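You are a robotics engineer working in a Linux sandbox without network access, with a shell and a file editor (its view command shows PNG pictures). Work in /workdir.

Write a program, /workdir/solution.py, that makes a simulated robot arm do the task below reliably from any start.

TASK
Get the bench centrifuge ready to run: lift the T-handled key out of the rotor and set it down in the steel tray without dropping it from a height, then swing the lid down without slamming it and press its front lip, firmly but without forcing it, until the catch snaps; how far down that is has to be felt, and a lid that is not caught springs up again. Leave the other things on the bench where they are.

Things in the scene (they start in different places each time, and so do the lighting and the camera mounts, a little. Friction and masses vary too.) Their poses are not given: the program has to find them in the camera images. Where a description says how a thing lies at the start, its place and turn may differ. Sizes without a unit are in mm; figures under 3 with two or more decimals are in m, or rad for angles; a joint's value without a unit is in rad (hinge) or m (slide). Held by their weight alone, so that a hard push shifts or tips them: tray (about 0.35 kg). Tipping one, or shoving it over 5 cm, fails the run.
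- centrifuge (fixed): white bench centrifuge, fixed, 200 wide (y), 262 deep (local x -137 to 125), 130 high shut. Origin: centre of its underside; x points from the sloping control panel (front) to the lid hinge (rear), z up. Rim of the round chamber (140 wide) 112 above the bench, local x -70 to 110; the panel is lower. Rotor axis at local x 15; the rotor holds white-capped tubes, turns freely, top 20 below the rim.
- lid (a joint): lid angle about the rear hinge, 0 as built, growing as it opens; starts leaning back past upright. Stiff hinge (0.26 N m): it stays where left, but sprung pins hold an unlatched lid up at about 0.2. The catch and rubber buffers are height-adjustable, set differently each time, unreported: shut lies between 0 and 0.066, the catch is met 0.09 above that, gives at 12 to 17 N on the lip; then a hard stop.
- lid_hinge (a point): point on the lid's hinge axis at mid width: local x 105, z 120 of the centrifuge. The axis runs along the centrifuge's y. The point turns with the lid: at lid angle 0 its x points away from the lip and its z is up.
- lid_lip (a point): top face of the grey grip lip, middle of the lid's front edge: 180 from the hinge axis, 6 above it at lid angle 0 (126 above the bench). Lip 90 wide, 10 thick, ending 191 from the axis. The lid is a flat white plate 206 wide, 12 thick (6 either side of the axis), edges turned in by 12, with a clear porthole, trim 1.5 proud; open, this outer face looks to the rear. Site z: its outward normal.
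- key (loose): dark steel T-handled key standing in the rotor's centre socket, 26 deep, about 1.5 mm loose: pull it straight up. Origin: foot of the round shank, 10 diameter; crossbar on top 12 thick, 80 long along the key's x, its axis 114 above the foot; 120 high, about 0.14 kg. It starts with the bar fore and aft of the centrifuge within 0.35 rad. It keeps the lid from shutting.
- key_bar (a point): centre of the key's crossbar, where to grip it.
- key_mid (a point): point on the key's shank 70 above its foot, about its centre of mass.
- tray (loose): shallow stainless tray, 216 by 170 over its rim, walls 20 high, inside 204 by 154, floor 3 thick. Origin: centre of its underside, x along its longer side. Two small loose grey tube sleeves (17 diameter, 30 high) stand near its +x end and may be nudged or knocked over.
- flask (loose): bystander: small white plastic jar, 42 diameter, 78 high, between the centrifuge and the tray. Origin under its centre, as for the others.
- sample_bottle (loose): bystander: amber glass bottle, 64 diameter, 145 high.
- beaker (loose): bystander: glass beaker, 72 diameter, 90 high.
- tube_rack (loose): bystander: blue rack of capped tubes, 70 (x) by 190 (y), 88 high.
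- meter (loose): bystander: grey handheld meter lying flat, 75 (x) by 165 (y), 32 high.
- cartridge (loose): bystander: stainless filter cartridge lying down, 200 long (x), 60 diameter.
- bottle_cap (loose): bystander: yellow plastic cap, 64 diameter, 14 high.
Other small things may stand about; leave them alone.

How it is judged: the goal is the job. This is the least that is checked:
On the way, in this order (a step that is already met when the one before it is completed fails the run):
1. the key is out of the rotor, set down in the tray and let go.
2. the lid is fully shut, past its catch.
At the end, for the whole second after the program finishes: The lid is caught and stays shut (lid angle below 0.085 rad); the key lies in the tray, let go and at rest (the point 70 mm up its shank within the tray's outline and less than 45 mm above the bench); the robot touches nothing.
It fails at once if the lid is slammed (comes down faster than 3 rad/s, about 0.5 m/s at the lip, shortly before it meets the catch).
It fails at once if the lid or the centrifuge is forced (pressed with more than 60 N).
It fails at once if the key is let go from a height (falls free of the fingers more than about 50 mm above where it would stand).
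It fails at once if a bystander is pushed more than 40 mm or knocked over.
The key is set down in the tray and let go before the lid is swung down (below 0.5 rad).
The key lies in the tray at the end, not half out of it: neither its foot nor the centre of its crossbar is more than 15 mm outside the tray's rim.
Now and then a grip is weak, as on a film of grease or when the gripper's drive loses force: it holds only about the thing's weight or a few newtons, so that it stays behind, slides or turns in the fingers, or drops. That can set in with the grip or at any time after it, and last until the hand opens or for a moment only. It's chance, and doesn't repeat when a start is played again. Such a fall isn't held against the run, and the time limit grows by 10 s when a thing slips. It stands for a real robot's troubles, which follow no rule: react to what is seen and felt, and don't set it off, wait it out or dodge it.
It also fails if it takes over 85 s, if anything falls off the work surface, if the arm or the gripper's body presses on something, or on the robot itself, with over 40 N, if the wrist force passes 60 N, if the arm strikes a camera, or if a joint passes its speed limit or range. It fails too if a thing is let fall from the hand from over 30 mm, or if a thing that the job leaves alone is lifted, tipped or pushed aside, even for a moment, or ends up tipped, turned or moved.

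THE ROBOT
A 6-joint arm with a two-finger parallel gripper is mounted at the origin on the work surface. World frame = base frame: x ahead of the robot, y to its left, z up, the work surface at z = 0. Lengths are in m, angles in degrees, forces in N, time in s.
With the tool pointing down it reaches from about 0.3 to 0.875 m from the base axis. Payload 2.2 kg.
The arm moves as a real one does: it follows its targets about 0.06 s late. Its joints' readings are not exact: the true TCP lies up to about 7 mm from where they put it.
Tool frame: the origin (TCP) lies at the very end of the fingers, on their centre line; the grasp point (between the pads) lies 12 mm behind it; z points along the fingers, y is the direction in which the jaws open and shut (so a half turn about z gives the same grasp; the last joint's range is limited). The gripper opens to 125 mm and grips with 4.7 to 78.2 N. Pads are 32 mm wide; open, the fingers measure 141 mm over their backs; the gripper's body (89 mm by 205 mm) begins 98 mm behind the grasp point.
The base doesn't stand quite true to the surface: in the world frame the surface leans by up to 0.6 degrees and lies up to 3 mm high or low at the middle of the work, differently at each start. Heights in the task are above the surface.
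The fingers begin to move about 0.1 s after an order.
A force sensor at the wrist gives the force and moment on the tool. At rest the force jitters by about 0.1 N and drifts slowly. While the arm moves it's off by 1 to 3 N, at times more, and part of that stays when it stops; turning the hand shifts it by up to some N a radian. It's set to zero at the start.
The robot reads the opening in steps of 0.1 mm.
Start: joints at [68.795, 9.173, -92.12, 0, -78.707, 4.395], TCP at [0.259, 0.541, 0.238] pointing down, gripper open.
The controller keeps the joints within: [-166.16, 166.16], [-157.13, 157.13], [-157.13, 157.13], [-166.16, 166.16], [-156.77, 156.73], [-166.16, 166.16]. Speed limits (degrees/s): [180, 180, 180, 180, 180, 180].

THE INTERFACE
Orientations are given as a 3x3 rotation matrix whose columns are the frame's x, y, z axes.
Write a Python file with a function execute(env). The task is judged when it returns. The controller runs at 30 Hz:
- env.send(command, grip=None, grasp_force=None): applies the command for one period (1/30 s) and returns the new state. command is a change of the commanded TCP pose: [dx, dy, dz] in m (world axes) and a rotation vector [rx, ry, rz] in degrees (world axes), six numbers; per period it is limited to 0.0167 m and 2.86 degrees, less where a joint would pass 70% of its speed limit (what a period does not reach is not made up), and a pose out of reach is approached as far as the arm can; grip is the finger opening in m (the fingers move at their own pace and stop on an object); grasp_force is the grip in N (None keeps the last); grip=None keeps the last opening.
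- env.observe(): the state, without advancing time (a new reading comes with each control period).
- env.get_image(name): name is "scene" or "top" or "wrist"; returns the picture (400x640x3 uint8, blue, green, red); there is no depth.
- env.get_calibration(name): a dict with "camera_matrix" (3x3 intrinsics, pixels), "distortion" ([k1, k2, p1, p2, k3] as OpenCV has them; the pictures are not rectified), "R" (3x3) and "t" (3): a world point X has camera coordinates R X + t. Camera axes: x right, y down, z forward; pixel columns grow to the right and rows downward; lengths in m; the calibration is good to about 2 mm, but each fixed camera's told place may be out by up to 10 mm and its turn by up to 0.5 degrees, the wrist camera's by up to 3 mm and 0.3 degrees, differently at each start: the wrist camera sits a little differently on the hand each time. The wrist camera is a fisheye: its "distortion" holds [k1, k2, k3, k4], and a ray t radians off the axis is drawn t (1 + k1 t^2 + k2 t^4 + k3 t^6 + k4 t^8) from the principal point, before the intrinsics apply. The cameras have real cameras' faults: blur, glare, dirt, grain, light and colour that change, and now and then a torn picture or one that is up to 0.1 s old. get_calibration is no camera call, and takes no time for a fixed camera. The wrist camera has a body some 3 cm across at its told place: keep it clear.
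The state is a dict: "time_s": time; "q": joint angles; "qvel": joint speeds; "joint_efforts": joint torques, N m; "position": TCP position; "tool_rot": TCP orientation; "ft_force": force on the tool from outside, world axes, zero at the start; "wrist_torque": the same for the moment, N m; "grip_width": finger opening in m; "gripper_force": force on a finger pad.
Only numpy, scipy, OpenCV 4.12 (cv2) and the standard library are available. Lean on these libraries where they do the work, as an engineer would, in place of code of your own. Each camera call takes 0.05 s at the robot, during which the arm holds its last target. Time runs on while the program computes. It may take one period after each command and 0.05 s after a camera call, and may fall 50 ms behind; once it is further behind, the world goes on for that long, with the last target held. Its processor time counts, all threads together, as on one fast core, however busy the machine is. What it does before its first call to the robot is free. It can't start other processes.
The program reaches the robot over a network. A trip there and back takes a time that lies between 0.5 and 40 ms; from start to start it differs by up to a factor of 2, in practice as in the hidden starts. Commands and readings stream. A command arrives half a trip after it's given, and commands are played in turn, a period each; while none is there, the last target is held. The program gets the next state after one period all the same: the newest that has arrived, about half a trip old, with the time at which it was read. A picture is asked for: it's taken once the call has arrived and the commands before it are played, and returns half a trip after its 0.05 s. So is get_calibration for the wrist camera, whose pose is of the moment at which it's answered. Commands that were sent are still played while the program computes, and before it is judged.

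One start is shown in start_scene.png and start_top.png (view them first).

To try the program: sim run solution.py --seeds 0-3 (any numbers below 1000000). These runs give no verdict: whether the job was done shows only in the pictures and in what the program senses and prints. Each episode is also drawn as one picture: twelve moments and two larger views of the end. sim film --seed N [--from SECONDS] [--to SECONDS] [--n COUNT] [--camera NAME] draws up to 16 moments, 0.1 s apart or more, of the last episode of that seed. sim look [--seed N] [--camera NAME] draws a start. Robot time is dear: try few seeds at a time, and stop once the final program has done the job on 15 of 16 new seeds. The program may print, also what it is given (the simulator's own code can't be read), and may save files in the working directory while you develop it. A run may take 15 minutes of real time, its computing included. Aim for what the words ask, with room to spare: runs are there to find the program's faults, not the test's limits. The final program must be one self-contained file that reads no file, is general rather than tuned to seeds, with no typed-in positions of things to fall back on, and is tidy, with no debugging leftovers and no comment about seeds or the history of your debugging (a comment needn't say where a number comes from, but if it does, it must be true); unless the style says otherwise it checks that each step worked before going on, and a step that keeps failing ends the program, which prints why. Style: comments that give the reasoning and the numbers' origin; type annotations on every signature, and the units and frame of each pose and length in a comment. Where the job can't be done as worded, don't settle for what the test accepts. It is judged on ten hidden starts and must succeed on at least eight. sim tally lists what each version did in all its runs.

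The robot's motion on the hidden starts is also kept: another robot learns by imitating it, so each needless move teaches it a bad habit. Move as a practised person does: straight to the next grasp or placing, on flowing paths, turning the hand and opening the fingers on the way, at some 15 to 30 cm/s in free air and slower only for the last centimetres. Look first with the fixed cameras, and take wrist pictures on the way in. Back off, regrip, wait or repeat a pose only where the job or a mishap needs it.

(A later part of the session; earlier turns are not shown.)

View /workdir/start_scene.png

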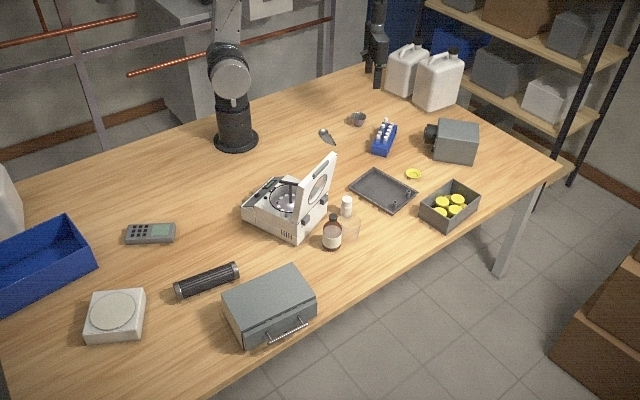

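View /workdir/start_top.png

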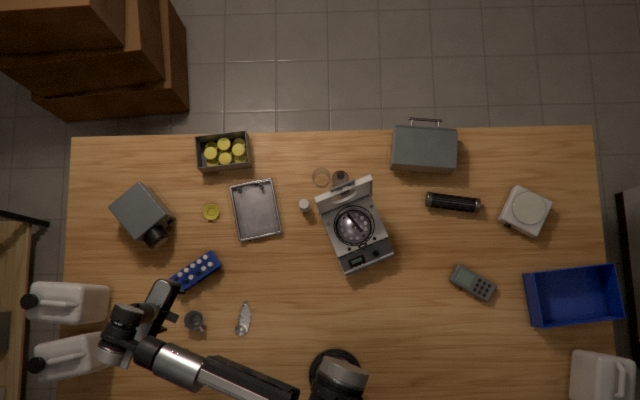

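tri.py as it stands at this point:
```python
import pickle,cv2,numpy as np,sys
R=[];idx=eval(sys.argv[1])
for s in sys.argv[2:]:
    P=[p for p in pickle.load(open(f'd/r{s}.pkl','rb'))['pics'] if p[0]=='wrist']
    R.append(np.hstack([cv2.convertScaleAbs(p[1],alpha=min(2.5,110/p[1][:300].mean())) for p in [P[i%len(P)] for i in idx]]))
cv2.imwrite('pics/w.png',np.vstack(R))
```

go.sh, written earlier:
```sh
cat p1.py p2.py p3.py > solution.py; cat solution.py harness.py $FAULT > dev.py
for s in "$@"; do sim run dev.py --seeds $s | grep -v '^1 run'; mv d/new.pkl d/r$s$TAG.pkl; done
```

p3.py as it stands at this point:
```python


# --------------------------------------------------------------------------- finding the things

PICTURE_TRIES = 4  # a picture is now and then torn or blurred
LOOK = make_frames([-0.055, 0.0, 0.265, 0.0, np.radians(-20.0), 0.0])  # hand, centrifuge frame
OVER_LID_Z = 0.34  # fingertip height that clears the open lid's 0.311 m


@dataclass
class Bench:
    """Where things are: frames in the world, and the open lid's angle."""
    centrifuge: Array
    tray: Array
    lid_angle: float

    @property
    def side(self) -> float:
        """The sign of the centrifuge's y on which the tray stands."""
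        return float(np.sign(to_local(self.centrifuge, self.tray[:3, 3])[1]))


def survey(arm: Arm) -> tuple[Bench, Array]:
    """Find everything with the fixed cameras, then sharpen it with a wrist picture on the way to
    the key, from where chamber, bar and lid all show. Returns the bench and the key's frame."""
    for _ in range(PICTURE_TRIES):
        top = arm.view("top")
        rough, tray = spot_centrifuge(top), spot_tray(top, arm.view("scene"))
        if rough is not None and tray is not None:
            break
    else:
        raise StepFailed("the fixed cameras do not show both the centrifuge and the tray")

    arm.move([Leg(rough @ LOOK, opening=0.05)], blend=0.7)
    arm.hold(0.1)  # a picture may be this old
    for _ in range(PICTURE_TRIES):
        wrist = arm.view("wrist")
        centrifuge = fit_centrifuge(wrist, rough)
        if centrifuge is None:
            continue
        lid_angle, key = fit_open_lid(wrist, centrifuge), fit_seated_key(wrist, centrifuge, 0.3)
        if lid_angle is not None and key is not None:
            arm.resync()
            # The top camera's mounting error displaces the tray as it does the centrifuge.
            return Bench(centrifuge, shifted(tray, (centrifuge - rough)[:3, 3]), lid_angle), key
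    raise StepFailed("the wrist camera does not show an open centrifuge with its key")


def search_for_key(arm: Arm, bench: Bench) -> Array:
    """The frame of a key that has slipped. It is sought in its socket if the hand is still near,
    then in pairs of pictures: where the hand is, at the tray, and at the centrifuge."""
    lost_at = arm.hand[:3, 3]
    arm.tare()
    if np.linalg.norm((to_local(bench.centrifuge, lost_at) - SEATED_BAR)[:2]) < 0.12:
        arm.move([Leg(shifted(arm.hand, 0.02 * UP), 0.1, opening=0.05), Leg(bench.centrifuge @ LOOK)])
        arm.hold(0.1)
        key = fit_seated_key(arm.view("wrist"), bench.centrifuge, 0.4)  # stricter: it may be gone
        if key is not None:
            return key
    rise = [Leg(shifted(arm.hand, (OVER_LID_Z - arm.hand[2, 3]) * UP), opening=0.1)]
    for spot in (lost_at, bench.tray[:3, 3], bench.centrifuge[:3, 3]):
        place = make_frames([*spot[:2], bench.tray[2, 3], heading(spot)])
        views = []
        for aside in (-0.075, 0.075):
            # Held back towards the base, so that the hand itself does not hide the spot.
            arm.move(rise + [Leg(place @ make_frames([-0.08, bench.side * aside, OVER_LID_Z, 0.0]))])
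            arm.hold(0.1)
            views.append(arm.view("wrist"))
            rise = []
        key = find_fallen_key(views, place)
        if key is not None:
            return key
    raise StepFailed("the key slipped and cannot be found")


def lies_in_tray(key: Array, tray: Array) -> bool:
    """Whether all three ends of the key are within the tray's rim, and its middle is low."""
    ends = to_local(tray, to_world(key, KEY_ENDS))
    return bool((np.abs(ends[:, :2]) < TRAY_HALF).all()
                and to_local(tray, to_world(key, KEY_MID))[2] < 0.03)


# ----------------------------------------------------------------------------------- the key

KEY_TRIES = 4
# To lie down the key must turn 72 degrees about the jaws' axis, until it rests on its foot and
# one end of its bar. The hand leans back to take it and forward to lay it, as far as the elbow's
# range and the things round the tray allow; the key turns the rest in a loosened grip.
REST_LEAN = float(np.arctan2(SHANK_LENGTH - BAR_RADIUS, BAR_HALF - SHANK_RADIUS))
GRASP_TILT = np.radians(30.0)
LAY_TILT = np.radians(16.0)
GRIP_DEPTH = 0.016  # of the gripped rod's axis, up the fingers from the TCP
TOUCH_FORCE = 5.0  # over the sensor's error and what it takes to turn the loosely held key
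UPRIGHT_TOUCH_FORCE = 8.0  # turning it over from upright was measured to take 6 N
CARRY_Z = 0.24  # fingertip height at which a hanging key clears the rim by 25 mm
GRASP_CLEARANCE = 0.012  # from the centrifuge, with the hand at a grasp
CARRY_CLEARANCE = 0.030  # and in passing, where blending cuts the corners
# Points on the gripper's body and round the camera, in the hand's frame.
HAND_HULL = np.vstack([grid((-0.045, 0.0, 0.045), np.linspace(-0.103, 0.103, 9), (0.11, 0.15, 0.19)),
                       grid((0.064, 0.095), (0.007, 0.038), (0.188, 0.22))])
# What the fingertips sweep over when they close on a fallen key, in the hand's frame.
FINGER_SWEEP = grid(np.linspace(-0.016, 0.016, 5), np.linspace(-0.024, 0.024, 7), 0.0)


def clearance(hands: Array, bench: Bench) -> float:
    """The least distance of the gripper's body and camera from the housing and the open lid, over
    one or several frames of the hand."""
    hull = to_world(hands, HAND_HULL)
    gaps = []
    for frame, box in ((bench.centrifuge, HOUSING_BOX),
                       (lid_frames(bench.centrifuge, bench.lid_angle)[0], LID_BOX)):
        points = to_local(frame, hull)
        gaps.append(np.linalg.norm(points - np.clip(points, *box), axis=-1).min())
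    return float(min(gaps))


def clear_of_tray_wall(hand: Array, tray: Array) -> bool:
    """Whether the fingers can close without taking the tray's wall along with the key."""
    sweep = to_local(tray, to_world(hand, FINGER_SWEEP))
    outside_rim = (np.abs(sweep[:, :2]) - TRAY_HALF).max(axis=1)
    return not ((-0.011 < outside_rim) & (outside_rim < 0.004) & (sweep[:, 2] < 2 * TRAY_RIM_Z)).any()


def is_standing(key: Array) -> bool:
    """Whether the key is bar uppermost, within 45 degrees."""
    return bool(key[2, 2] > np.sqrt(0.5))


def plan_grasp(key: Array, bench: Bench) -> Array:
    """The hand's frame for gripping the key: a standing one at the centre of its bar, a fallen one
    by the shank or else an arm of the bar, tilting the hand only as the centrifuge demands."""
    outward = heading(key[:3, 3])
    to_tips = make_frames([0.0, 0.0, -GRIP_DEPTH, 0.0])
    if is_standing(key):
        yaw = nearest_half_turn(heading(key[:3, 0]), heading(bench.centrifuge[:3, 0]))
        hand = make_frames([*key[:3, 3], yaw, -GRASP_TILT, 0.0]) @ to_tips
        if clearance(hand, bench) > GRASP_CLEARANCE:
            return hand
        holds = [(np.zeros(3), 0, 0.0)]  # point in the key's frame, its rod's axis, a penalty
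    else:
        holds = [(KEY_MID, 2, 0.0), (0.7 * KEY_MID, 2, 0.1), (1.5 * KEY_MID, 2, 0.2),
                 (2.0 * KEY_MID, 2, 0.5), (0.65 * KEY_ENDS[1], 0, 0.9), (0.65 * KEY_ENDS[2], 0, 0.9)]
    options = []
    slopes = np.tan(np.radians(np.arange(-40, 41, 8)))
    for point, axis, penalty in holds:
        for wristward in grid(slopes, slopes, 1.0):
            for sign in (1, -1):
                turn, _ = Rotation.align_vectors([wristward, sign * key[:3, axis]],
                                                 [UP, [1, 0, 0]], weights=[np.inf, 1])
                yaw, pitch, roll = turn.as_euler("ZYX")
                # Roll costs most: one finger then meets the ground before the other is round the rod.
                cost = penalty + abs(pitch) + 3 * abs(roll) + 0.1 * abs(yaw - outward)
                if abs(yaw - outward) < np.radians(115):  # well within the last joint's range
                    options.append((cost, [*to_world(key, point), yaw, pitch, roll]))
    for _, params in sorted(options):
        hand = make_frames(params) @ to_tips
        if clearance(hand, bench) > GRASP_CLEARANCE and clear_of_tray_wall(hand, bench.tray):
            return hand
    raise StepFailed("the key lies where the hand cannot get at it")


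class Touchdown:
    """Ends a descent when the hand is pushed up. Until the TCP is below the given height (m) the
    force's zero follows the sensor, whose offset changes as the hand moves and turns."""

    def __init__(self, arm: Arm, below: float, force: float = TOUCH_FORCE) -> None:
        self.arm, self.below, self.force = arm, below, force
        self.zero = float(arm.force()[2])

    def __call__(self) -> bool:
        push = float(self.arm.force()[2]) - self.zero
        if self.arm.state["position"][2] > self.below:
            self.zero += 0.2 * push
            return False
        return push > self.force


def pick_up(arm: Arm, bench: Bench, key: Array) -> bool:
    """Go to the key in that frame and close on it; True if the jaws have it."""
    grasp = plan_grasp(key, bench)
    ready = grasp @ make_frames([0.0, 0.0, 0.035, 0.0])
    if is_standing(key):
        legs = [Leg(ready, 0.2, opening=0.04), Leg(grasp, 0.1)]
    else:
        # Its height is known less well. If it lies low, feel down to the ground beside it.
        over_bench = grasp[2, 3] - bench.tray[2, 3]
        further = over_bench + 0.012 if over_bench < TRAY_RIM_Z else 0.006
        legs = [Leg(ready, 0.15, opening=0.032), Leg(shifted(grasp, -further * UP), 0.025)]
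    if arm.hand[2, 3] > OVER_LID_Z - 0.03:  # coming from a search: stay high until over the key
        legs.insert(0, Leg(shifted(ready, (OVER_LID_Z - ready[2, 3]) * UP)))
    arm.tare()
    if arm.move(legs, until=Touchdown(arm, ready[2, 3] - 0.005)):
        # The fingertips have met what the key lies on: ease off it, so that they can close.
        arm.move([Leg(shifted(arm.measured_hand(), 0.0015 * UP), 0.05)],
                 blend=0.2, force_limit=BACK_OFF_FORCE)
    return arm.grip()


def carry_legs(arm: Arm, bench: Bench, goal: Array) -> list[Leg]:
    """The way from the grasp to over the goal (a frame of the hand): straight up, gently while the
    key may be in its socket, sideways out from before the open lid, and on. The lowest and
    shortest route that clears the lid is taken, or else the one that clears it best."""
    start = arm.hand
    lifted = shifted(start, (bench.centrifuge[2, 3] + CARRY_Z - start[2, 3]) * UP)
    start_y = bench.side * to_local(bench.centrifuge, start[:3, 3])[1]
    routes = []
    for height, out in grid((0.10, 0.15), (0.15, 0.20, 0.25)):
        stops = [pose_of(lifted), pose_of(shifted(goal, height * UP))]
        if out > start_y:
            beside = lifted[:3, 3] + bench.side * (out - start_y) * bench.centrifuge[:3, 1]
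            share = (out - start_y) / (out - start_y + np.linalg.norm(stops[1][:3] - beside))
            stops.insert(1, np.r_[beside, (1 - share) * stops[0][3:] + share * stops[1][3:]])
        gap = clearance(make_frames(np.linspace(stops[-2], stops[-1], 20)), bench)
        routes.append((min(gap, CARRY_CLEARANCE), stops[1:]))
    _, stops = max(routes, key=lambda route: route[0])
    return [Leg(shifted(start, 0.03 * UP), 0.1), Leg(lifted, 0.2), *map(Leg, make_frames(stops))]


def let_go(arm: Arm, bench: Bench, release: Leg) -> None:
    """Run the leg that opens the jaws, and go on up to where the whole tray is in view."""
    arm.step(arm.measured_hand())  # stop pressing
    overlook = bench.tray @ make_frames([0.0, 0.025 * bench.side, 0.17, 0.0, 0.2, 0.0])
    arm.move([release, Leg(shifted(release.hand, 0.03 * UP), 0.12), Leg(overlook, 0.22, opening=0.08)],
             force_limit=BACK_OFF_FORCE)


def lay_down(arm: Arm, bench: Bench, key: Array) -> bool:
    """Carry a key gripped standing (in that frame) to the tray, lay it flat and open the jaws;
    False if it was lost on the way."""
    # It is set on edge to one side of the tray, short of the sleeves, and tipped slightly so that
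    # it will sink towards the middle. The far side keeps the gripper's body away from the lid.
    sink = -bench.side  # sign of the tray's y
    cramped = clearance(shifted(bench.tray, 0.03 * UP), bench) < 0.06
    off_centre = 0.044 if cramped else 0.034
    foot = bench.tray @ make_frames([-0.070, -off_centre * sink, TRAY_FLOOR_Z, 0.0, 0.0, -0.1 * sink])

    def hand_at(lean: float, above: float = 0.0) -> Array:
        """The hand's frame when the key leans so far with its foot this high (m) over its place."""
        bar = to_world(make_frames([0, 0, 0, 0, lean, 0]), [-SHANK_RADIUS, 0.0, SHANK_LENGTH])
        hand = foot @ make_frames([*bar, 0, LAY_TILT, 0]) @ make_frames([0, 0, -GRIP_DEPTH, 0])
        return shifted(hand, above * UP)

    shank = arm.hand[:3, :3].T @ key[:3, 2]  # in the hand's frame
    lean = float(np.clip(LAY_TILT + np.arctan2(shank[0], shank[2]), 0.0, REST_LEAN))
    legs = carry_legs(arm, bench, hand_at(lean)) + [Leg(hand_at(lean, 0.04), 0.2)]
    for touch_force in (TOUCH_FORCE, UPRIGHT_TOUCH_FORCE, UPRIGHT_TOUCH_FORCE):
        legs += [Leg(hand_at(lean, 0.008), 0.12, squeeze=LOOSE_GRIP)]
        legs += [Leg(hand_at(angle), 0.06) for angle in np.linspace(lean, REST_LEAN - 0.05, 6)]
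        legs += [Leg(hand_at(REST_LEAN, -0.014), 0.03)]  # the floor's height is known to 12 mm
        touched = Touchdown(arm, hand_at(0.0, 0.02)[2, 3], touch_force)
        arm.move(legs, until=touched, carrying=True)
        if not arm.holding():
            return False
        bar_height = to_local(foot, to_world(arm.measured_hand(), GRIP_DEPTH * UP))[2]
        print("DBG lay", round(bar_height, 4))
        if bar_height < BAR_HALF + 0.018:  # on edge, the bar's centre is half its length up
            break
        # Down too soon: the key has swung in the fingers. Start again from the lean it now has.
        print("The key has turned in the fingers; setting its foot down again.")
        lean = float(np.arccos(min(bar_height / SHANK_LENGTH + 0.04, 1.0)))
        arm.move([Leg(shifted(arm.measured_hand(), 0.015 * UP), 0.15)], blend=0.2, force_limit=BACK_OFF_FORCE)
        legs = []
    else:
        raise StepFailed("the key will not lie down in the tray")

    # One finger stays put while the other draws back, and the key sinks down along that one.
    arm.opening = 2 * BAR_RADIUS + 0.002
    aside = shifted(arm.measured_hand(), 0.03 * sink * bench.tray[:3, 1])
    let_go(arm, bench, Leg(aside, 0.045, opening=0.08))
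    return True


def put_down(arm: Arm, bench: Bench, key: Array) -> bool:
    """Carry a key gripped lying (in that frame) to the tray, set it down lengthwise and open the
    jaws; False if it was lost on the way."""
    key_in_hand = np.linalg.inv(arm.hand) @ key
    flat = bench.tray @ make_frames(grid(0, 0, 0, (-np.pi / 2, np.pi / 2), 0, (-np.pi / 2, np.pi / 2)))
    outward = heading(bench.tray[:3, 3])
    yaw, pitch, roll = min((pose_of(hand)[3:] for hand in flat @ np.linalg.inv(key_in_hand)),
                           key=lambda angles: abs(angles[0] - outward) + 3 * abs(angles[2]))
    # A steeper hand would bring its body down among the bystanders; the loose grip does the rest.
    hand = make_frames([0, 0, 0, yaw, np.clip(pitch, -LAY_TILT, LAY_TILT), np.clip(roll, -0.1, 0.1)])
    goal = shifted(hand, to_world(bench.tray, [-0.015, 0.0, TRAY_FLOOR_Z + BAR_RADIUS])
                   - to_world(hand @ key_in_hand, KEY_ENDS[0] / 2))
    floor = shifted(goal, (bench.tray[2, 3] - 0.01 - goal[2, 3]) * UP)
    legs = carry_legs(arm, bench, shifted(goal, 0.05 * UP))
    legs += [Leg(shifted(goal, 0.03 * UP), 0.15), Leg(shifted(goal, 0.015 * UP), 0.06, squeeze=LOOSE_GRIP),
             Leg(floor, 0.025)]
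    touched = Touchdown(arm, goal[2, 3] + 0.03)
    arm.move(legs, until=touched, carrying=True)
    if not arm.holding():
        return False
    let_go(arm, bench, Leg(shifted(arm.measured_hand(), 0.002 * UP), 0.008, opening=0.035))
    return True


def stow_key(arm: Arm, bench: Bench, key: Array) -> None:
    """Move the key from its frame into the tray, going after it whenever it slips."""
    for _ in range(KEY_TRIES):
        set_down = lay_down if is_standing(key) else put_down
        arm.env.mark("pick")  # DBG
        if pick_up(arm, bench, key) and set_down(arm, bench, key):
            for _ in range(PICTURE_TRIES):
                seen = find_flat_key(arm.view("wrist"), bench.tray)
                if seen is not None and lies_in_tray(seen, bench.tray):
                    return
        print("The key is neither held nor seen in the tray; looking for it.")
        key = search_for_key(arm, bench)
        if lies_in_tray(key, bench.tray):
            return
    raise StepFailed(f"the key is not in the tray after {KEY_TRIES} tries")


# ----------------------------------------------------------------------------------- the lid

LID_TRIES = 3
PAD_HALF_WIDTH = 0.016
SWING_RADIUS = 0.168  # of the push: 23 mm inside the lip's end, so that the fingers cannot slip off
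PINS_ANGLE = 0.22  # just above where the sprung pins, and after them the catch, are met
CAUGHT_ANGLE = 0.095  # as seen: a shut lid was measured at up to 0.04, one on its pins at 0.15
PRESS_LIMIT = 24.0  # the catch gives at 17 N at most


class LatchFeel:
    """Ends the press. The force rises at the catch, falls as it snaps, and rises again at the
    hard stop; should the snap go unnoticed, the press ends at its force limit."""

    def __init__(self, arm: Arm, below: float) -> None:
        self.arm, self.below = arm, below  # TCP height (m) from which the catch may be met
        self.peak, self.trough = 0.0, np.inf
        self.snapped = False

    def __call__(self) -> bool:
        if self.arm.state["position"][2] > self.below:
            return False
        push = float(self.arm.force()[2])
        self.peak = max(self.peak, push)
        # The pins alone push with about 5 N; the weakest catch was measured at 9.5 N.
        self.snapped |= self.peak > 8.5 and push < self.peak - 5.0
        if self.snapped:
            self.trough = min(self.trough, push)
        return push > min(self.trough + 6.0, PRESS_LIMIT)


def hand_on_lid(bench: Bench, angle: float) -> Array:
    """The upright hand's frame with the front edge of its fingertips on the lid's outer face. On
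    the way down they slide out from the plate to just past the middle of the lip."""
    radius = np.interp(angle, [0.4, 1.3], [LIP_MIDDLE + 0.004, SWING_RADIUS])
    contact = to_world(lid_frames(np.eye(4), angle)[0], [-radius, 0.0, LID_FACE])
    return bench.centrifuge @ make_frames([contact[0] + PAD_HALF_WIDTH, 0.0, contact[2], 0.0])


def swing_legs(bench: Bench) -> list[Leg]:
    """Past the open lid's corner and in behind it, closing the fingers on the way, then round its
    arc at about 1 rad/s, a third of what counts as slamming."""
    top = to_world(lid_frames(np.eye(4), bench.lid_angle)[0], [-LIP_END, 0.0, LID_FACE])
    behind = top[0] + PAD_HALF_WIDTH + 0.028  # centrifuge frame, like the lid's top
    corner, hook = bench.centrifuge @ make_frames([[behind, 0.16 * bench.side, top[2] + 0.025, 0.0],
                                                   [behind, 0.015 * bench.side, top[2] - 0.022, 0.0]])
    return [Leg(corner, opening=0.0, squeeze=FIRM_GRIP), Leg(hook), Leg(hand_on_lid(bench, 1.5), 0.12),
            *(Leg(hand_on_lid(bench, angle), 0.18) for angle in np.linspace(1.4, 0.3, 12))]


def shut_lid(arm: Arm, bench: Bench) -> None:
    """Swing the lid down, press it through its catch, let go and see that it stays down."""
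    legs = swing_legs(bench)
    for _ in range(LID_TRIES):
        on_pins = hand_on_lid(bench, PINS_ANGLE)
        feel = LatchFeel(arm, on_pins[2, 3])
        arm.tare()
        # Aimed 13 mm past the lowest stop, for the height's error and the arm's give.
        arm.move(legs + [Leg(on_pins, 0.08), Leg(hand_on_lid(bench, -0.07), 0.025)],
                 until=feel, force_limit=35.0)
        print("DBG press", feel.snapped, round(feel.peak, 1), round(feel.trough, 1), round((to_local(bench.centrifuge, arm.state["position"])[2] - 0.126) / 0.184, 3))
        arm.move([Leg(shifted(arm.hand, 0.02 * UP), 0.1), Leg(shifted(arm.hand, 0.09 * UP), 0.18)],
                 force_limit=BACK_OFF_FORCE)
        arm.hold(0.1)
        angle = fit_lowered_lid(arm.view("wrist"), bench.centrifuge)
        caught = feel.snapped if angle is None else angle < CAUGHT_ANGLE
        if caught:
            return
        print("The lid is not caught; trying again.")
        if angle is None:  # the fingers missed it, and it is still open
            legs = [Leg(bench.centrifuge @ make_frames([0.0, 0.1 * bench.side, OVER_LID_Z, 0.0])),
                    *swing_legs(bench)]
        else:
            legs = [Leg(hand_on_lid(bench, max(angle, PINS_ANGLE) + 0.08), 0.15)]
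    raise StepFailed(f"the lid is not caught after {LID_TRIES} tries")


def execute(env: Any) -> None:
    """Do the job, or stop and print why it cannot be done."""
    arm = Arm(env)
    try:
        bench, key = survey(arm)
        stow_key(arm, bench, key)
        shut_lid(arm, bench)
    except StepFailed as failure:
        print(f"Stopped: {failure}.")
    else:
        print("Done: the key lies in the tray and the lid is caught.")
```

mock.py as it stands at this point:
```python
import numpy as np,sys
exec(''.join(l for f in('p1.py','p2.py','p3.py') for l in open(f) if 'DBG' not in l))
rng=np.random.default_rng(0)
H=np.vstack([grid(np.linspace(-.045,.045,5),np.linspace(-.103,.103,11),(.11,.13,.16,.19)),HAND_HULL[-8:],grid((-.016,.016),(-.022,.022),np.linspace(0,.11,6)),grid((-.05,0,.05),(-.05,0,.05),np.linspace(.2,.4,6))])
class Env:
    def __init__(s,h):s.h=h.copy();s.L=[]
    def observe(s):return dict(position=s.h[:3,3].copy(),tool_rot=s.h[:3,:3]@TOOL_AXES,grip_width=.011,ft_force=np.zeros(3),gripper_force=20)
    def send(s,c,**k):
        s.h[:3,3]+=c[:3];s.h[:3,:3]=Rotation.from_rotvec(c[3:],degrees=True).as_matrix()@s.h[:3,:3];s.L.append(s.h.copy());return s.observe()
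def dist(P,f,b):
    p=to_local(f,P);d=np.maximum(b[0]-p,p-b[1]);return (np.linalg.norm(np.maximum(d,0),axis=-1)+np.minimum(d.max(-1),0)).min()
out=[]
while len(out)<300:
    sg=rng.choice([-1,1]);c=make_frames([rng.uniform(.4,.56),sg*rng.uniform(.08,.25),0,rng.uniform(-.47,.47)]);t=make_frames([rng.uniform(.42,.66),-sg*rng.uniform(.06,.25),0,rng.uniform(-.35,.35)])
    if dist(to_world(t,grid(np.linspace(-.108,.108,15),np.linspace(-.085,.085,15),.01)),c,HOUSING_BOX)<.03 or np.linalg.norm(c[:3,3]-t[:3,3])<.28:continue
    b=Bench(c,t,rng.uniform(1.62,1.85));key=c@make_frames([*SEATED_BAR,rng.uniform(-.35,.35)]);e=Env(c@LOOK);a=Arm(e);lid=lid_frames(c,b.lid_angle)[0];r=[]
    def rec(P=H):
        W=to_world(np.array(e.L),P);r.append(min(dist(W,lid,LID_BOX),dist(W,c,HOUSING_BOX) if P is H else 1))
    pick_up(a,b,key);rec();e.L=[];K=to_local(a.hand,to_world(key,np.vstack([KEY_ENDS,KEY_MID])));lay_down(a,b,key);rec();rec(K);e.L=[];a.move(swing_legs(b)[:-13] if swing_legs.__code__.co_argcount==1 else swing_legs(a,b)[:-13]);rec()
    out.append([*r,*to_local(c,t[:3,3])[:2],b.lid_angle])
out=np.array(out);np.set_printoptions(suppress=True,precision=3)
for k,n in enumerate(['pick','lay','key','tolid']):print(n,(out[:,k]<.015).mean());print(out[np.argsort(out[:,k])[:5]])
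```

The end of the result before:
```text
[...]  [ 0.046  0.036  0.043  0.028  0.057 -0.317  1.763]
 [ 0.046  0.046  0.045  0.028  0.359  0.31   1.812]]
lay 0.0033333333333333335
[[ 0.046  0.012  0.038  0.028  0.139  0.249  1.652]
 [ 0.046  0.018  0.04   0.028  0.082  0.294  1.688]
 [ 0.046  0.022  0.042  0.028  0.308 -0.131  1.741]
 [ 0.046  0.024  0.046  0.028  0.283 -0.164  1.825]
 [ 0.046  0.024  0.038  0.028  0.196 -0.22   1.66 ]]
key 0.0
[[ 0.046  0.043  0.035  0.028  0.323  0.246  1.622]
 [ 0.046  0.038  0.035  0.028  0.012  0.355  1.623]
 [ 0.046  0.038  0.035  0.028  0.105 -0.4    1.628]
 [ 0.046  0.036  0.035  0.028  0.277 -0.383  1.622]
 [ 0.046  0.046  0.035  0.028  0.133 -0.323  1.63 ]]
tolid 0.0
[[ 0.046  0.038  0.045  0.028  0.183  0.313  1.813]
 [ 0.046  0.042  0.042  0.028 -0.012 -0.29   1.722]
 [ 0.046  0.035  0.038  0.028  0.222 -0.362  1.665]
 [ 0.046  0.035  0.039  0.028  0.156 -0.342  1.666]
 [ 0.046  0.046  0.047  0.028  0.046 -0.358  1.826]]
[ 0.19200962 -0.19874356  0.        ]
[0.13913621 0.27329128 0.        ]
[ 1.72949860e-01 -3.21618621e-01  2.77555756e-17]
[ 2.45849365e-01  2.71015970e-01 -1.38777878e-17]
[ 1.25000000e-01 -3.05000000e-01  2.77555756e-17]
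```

```bash
cd /workdir; python3 - <<'E'
s=open('p3.py').read()
s=s.replace("The far side keeps the gripper's body away from the lid.\n","The far side keeps the gripper's body away from the lid, the\n    # more so where a hand at the tray's centre would be close to it.\n")
open('p3.py','w').write(s)
E
sed 's/<.28:continue/<.26:continue/' mock.py > m2.py; python3 m2.py | sed -n 7,12p; rm m2.py; . mk.sh; (FAULT= bash go.sh 107; export FAULT=fault.py; mk 1.3 0.2 0.014; TAG=c bash go.sh 9; mk 0.68 0.2 0.014; TAG=f bash go.sh 4;  mk 0.76 0.2 0.014; TAG=f bash go.sh 11) | grep -Ev 'drawn|DBG (spot|tray|fit|lid)|printed'; python3 tri.py 1,2,-1 107 9c 4f 11f; cat p1.py p2.py p3.py | grep -v DBG > solution.py; awk 'length>104{print FILENAME":"NR": "length}' solution.py; sed -n '/^# -* motion/,$p' solution.py | head -330
```

View /workdir/pics/w.png

```text
lay 0.006666666666666667
[[ 0.046  0.011  0.047  0.028  0.053  0.258  1.809]
 [ 0.046  0.013  0.044  0.026  0.121  0.232  1.787]
 [ 0.046  0.015  0.037  0.028  0.063 -0.289  1.641]
 [ 0.046  0.024  0.047  0.028  0.037  0.289  1.849]
 [ 0.046  0.024  0.038  0.028  0.196 -0.22   1.66 ]]
seed 107: ran (18.27 s, 0.18 s of it while the program computed)
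  peaks (forces smoothed over 0.04 s; joint_speed as a share of its limit): {'wrist_N': 18.57, 'joint_speed': 0.5}
    DBG bar [ 0.015  0.001  0.18  -0.325] 0.99
    DBG lay 0.041
    DBG key [(0.96, [0.592, -0.111, 0.007]), (0.34, [0.629, -0.159, 0.007]), (0.41, [0.493, -0.194, 0.007])] [-0.  1.  0.]
    DBG press True 12.6 3.6 0.048
    DBG shut 0.03 0.58 0.27
    Done: the key lies in the tray and the lid is caught.
seed 9: ran (38.1 s, 1.52 s of it while the program computed)
  peaks (forces smoothed over 0.04 s; joint_speed as a share of its limit): {'wrist_N': 17.24, 'joint_speed': 0.41}
    DBG bar [ 1.50e-02  2.00e-04  1.80e-01 -3.45e-01] 0.98
    INJECT 6.4 [0.442 0.008 0.244]
    The key is neither held nor seen in the tray; looking for it.
    DBG key [(0.51, [0.533, 0.144, 0.021]), (0.56, [0.531, 0.148, 0.02]), (0.31, [0.533, 0.115, 0.017])] [-0.29  0.95 -0.12]
    DBG key [(0.35, [0.484, 0.101, 0.022]), (0.32, [0.488, 0.103, 0.023]), (0.41, [0.528, 0.139, 0.0])] [-0.05  0.96 -0.26]
    DBG key [(0.73, [0.528, 0.147, 0.025]), (0.62, [0.53, 0.151, 0.011]), (0.57, [0.524, 0.14, 0.039])] [-0.22  0.97 -0.14]
    DBG key [(0.92, [0.494, 0.2, 0.011]), (0.67, [0.477, 0.265, 0.011]), (0.67, [0.477, 0.265, 0.011])] [ 0. -1.  0.]
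    DBG press True 12.6 3.5 0.022
    DBG shut -0.005 0.61 0.24
    Done: the key lies in the tray and the lid is caught.
seed 4: ran (22.59 s, 0.18 s of it while the program computed)
  peaks (forces smoothed over 0.04 s; joint_speed as a share of its limit): {'wrist_N': 14.56, 'joint_speed': 0.33}
    DBG bar [ 0.015  0.001  0.18  -0.055] 0.94
    INJECT 5.0 [0.51  0.268 0.205]
    The key is neither held nor seen in the tray; looking for it.
    DBG bar [ 0.015  -0.0032  0.18    0.26  ] 0.87
    DBG lay 0.0332
    DBG key [(0.87, [0.518, -0.11, 0.012]), (0.3, [0.389, -0.132, 0.012]), (0.23, [0.62, -0.071, 0.012])] [-0.  1.  0.]
    DBG press True 12.1 3.0 0.038
    DBG shut -0.005 0.48 0.24
    Done: the key lies in the tray and the lid is caught.
seed 11: ran (16.64 s, 1.36 s of it while the program computed)
  peaks (forces smoothed over 0.04 s; joint_speed as a share of its limit): {'wrist_N': 3.65, 'joint_speed': 0.36}
    DBG bar [0.015  0.0015 0.18   0.1   ] 0.87
    INJECT 5.2 [0.442 0.086 0.209]
    The key is neither held nor seen in the tray; looking for it.
    DBG key [(0.44, [0.438, 0.031, 0.069]), (0.29, [0.382, 0.131, 0.027]), (0.36, [0.439, 0.029, 0.099])] [0.17 0.62 0.77]
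    DBG key [(0.33, [0.457, -0.565, 0.003]), (0.33, [0.457, -0.57, -0.005]), (0.26, [0.447, -0.543, 0.015])] [-0.39  0.24 -0.89]
    DBG key [(0.36, [0.435, 0.029, 0.143]), (0.35, [0.443, 0.027, 0.056]), (0.31, [0.381, 0.067, 0.085])] [-0.01  0.34  0.94]
    Stopped: the key slipped and cannot be found.
solution.py:792: 110
solution.py:818: 107
# ------------------------------------------------------------------------------------ motion

PERIOD = 1 / 30
FAST = 0.28  # m/s in free air
TURN_RATE = np.radians(60.0)  # rad/s; the controller allows 86 degrees/s
SPIN_RATE = np.radians(80.0)  # rad/s of the last joint; motion past 126 degrees/s would be lost
WRIST_HEIGHT = 0.393  # of the wrist joint on the hand's z, fitted to joint and TCP readings
TOOL_AXES = np.diag([1.0, -1.0, -1.0])  # the tool's axes in the hand's frame
BUMP_FORCE = 20.0  # an unplanned contact: well over the sensor's 3 N error, well under 40 N
BACK_OFF_FORCE = 45.0  # the limit while easing off a contact, whose force lingers at first
FIRM_GRIP = 20.0  # ample for the key's 1.4 N, yet a key that is struck slides before 60 N
LOOSE_GRIP = 6.0  # still carries the key, but lets it turn between the pads as it is set down


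@dataclass
class Leg:
    """A straight stretch of a path."""
    hand: Array  # the hand's frame at its end
    speed: float = FAST  # m/s
    opening: float | None = None  # finger opening (m) reached by its end
    squeeze: float | None = None  # grip force (N) reached by its end

    def duration(self, start: Array) -> float:
        """Seconds it takes from the start, [x, y, z, yaw, pitch, roll], within all speed limits."""
        poses = np.linspace(start, pose_of(self.hand), 9)
        wrists = to_world(make_frames(poses), WRIST_HEIGHT * UP)
        # The last joint turns by about the hand's yaw less the arm's bearing.
        spin = 8 * np.abs(np.diff(poses[:, 3] - np.arctan2(wrists[:, 1], wrists[:, 0]))).max()
        change = poses[-1] - start
        return float(max(np.linalg.norm(change[:3]) / self.speed,
                         np.linalg.norm(change[3:]) / TURN_RATE, spin / SPIN_RATE, 1e-3))


class Arm:
    """Smooth, force-watched motion of the hand, and its camera."""

    def __init__(self, env: Any) -> None:
        self.env = env
        self.state = env.observe()
        self.hand = self.measured_hand()  # the commanded frame
        self.opening = float(self.state["grip_width"])
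        self.squeeze = FIRM_GRIP
        self.force_zero = np.zeros(3)

    def measured_hand(self) -> Array:
        """The hand's frame according to the joints."""
        frame = make_frames([*self.state["position"], 0.0])
        frame[:3, :3] = self.state["tool_rot"] @ TOOL_AXES
        return frame

    def resync(self) -> None:
        """At rest in free air the hand is where it is commanded to be. Before the first command
        it hangs about 10 mm off the controller's target, so our record needs this correction."""
        self.state = self.env.observe()
        self.hand = self.measured_hand()

    def holding(self) -> bool:
        """Whether the jaws have stopped on something about as thick as the key (10 to 12 mm)."""
        return 0.006 < self.state["grip_width"] < 0.018

    def force(self) -> Array:
        """Force on the hand in world axes since the last tare()."""
        return self.state["ft_force"] - self.force_zero

    def tare(self) -> None:
        """Take the present force as zero, since the sensor's offset shifts with each move."""
        self.force_zero = np.array(self.state["ft_force"])

    def step(self, hand: Array) -> None:
        """Command the hand's frame for one period."""
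        turn = Rotation.from_matrix(hand[:3, :3] @ self.hand[:3, :3].T).as_rotvec(degrees=True)
        self.state = self.env.send(np.r_[hand[:3, 3] - self.hand[:3, 3], turn],
                                   grip=self.opening, grasp_force=self.squeeze)
        self.hand = hand

    def hold(self, seconds: float, until: Callable[[], bool] | None = None) -> None:
        """Keep still for this long, or until the condition holds."""
        for _ in range(round(seconds / PERIOD)):
            self.step(self.hand)
            if until and until():
                return

    def move(self, legs: Sequence[Leg], until: Callable[[], bool] | None = None,
             blend: float = 0.5, force_limit: float = BUMP_FORCE, carrying: bool = False) -> bool:
        """Run through the legs without stopping; True if the condition ended the move early.
        Averaging the timed path over the blend (s) eases it in and out and rounds its corners.
        When carrying, the hand brakes along its path as soon as the jaws are empty."""
        rows, times = [np.r_[pose_of(self.hand), self.opening, self.squeeze]], [0.0]
        for leg in legs:
            last = rows[-1]
            row = np.r_[pose_of(leg.hand), last[6] if leg.opening is None else leg.opening,
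                        last[7] if leg.squeeze is None else leg.squeeze]
            times.append(times[-1] + leg.duration(last[:6]))
            rows.append(row)
        ticks = np.arange(PERIOD - blend / 2, times[-1] + blend / 2, PERIOD)
        path = np.column_stack([np.interp(ticks, times, column) for column in np.array(rows).T])
        window = np.hanning(2 * int(blend / 2 / PERIOD) + 1)
        path = make_interp_spline(ticks, convolve1d(path, window / window.sum(), 0, mode="nearest"), 1)
        clock, pace = ticks[0], 1.0
        while clock < ticks[-1] + 1e-6 and pace > 0:
            row = path(clock)
            self.opening, self.squeeze = float(row[6]), float(row[7])
            self.step(make_frames(row[:6]))
            if until and until():
                return True
            if np.linalg.norm(self.force()) > force_limit:
                self.step(self.measured_hand())
                raise StepFailed(f"the hand ran into something at {self.hand[:3, 3].round(3)}")
            if pace < 1 or (carrying and not self.holding()):
                pace -= 0.125
            clock += pace * PERIOD
        return False

    def grip(self) -> bool:
        """Close the jaws, and tell whether they have the key."""
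        self.opening, self.squeeze = 0.0, FIRM_GRIP
        self.hold(0.8, until=lambda: self.state["gripper_force"] > FIRM_GRIP / 2 and self.holding())
        self.hold(2 * PERIOD)
        return self.holding()

    def view(self, camera: str) -> View:
        """A picture from one of the cameras."""
        return View(self.env.get_image(camera), self.env.get_calibration(camera))


# --------------------------------------------------------------------------- finding the things

PICTURE_TRIES = 4  # a picture is now and then torn or blurred
LOOK = make_frames([-0.055, 0.0, 0.265, 0.0, np.radians(-20.0), 0.0])  # hand, centrifuge frame
OVER_LID_Z = 0.34  # fingertip height that clears the open lid's 0.311 m


@dataclass
class Bench:
    """Where things are: frames in the world, and the open lid's angle."""
    centrifuge: Array
    tray: Array
    lid_angle: float

    @property
    def side(self) -> float:
        """The sign of the centrifuge's y on which the tray stands."""
        return float(np.sign(to_local(self.centrifuge, self.tray[:3, 3])[1]))


def survey(arm: Arm) -> tuple[Bench, Array]:
    """Find everything with the fixed cameras, then sharpen it with a wrist picture on the way to
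    the key, from where chamber, bar and lid all show. Returns the bench and the key's frame."""
    for _ in range(PICTURE_TRIES):
        top = arm.view("top")
        rough, tray = spot_centrifuge(top), spot_tray(top, arm.view("scene"))
        if rough is not None and tray is not None:
            break
    else:
        raise StepFailed("the fixed cameras do not show both the centrifuge and the tray")

    arm.move([Leg(rough @ LOOK, opening=0.05)], blend=0.7)
    arm.hold(0.1)  # a picture may be this old
    for _ in range(PICTURE_TRIES):
        wrist = arm.view("wrist")
        centrifuge = fit_centrifuge(wrist, rough)
        if centrifuge is None:
            continue
        lid_angle, key = fit_open_lid(wrist, centrifuge), fit_seated_key(wrist, centrifuge, 0.3)
        if lid_angle is not None and key is not None:
            arm.resync()
            # The top camera's mounting error displaces the tray as it does the centrifuge.
            return Bench(centrifuge, shifted(tray, (centrifuge - rough)[:3, 3]), lid_angle), key
    raise StepFailed("the wrist camera does not show an open centrifuge with its key")


def search_for_key(arm: Arm, bench: Bench) -> Array:
    """The frame of a key that has slipped. It is sought in its socket if the hand is still near,
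    then in pairs of pictures: where the hand is, at the tray, and at the centrifuge."""
    lost_at = arm.hand[:3, 3]
    arm.tare()
    if np.linalg.norm((to_local(bench.centrifuge, lost_at) - SEATED_BAR)[:2]) < 0.12:
        arm.move([Leg(shifted(arm.hand, 0.02 * UP), 0.1, opening=0.05), Leg(bench.centrifuge @ LOOK)])
        arm.hold(0.1)
        key = fit_seated_key(arm.view("wrist"), bench.centrifuge, 0.4)  # stricter: it may be gone
        if key is not None:
            return key
    rise = [Leg(shifted(arm.hand, (OVER_LID_Z - arm.hand[2, 3]) * UP), opening=0.1)]
    for spot in (lost_at, bench.tray[:3, 3], bench.centrifuge[:3, 3]):
        place = make_frames([*spot[:2], bench.tray[2, 3], heading(spot)])
        views = []
        for aside in (-0.075, 0.075):
            # Held back towards the base, so that the hand itself does not hide the spot.
            arm.move(rise + [Leg(place @ make_frames([-0.08, bench.side * aside, OVER_LID_Z, 0.0]))])
            arm.hold(0.1)
            views.append(arm.view("wrist"))
            rise = []
        key = find_fallen_key(views, place)
        if key is not None:
            return key
    raise StepFailed("the key slipped and cannot be found")


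def lies_in_tray(key: Array, tray: Array) -> bool:
    """Whether all three ends of the key are within the tray's rim, and its middle is low."""
    ends = to_local(tray, to_world(key, KEY_ENDS))
    return bool((np.abs(ends[:, :2]) < TRAY_HALF).all()
                and to_local(tray, to_world(key, KEY_MID))[2] < 0.03)


# ----------------------------------------------------------------------------------- the key

KEY_TRIES = 4
# To lie down the key must turn 72 degrees about the jaws' axis, until it rests on its foot and
# one end of its bar. The hand leans back to take it and forward to lay it, as far as the elbow's
# range and the things round the tray allow; the key turns the rest in a loosened grip.
REST_LEAN = float(np.arctan2(SHANK_LENGTH - BAR_RADIUS, BAR_HALF - SHANK_RADIUS))
GRASP_TILT = np.radians(30.0)
LAY_TILT = np.radians(16.0)
GRIP_DEPTH = 0.016  # of the gripped rod's axis, up the fingers from the TCP
TOUCH_FORCE = 5.0  # over the sensor's error and what it takes to turn the loosely held key
UPRIGHT_TOUCH_FORCE = 8.0  # turning it over from upright was measured to take 6 N
CARRY_Z = 0.24  # fingertip height at which a hanging key clears the rim by 25 mm
GRASP_CLEARANCE = 0.012  # from the centrifuge, with the hand at a grasp
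CARRY_CLEARANCE = 0.030  # and in passing, where blending cuts the corners
# Points on the gripper's body and round the camera, in the hand's frame.
HAND_HULL = np.vstack([grid((-0.045, 0.0, 0.045), np.linspace(-0.103, 0.103, 9), (0.11, 0.15, 0.19)),
                       grid((0.064, 0.095), (0.007, 0.038), (0.188, 0.22))])
# What the fingertips sweep over when they close on a fallen key, in the hand's frame.
FINGER_SWEEP = grid(np.linspace(-0.016, 0.016, 5), np.linspace(-0.024, 0.024, 7), 0.0)


def clearance(hands: Array, bench: Bench) -> float:
    """The least distance of the gripper's body and camera from the housing and the open lid, over
    one or several frames of the hand."""
    hull = to_world(hands, HAND_HULL)
    gaps = []
    for frame, box in ((bench.centrifuge, HOUSING_BOX),
                       (lid_frames(bench.centrifuge, bench.lid_angle)[0], LID_BOX)):
        points = to_local(frame, hull)
        gaps.append(np.linalg.norm(points - np.clip(points, *box), axis=-1).min())
    return float(min(gaps))


def clear_of_tray_wall(hand: Array, tray: Array) -> bool:
    """Whether the fingers can close without taking the tray's wall along with the key."""
    sweep = to_local(tray, to_world(hand, FINGER_SWEEP))
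    outside_rim = (np.abs(sweep[:, :2]) - TRAY_HALF).max(axis=1)
    return not ((-0.011 < outside_rim) & (outside_rim < 0.004) & (sweep[:, 2] < 2 * TRAY_RIM_Z)).any()


def is_standing(key: Array) -> bool:
    """Whether the key is bar uppermost, within 45 degrees."""
    return bool(key[2, 2] > np.sqrt(0.5))


def plan_grasp(key: Array, bench: Bench) -> Array:
    """The hand's frame for gripping the key: a standing one at the centre of its bar, a fallen one
    by the shank or else an arm of the bar, tilting the hand only as the centrifuge demands."""
    outward = heading(key[:3, 3])
    to_tips = make_frames([0.0, 0.0, -GRIP_DEPTH, 0.0])
    if is_standing(key):
        yaw = nearest_half_turn(heading(key[:3, 0]), heading(bench.centrifuge[:3, 0]))
        hand = make_frames([*key[:3, 3], yaw, -GRASP_TILT, 0.0]) @ to_tips
        if clearance(hand, bench) > GRASP_CLEARANCE:
            return hand
        holds = [(np.zeros(3), 0, 0.0)]  # point in the key's frame, its rod's axis, a penalty
    else:
        holds = [(KEY_MID, 2, 0.0), (0.7 * KEY_MID, 2, 0.1), (1.5 * KEY_MID, 2, 0.2),
                 (2.0 * KEY_MID, 2, 0.5), (0.65 * KEY_ENDS[1], 0, 0.9), (0.65 * KEY_ENDS[2], 0, 0.9)]
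    options = []
    slopes = np.tan(np.radians(np.arange(-40, 41, 8)))
    for point, axis, penalty in holds:
        for wristward in grid(slopes, slopes, 1.0):
            for sign in (1, -1):
                turn, _ = Rotation.align_vectors([wristward, sign * key[:3, axis]],
                                                 [UP, [1, 0, 0]], weights=[np.inf, 1])
                yaw, pitch, roll = turn.as_euler("ZYX")
                # Roll costs most: one finger then meets the ground before the other is round the rod.
                cost = penalty + abs(pitch) + 3 * abs(roll) + 0.1 * abs(yaw - outward)
                if abs(yaw - outward) < np.radians(115):  # well within the last joint's range
                    options.append((cost, [*to_world(key, point), yaw, pitch, roll]))
    for _, params in sorted(options):
        hand = make_frames(params) @ to_tips
        if clearance(hand, bench) > GRASP_CLEARANCE and clear_of_tray_wall(hand, bench.tray):
            return hand
    raise StepFailed("the key lies where the hand cannot get at it")


class Touchdown:
    """Ends a descent when the hand is pushed up. Until the TCP is below the given height (m) the
    force's zero follows the sensor, whose offset changes as the hand moves and turns."""

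    def __init__(self, arm: Arm, below: float, force: float = TOUCH_FORCE) -> None:
        self.arm, self.below, self.force = arm, below, force
        self.zero = float(arm.force()[2])

    def __call__(self) -> bool:
        push = float(self.arm.force()[2]) - self.zero
        if self.arm.state["position"][2] > self.below:
            self.zero += 0.2 * push
            return False
        return push > self.force


def pick_up(arm: Arm, bench: Bench, key: Array) -> bool:
    """Go to the key in that frame and close on it; True if the jaws have it."""
    grasp = plan_grasp(key, bench)
    ready = grasp @ make_frames([0.0, 0.0, 0.035, 0.0])
    if is_standing(key):
        legs = [Leg(ready, 0.2, opening=0.04), Leg(grasp, 0.1)]
    else:
        # Its height is known less well. If it lies low, feel down to the ground beside it.
        over_bench = grasp[2, 3] - bench.tray[2, 3]
        further = over_bench + 0.012 if over_bench < TRAY_RIM_Z else 0.006
        legs = [Leg(ready, 0.15, opening=0.032), Leg(shifted(grasp, -further * UP), 0.025)]
    if arm.hand[2, 3] > OVER_LID_Z - 0.03:  # coming from a search: stay high until over the key
        legs.insert(0, Leg(shifted(ready, (OVER_LID_Z - ready[2, 3]) * UP)))
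    arm.tare()
    if arm.move(legs, until=Touchdown(arm, ready[2, 3] - 0.005)):
        # The fingertips have met what the key lies on: ease off it, so that they can close.
        arm.move([Leg(shifted(arm.measured_hand(), 0.0015 * UP), 0.05)],
                 blend=0.2, force_limit=BACK_OFF_FORCE)
    return arm.grip()


def carry_legs(arm: Arm, bench: Bench, goal: Array) -> list[Leg]:
    """The way from the grasp to over the goal (a frame of the hand): straight up, gently while the
    key may be in its socket, sideways out from before the open lid, and on. The lowest and
    shortest route that clears the lid is taken, or else the one that clears it best."""
    start = arm.hand
    lifted = shifted(start, (bench.centrifuge[2, 3] + CARRY_Z - start[2, 3]) * UP)
    start_y = bench.side * to_local(bench.centrifuge, start[:3, 3])[1]
    routes = []
    for height, out in grid((0.10, 0.15), (0.15, 0.20, 0.25)):
```

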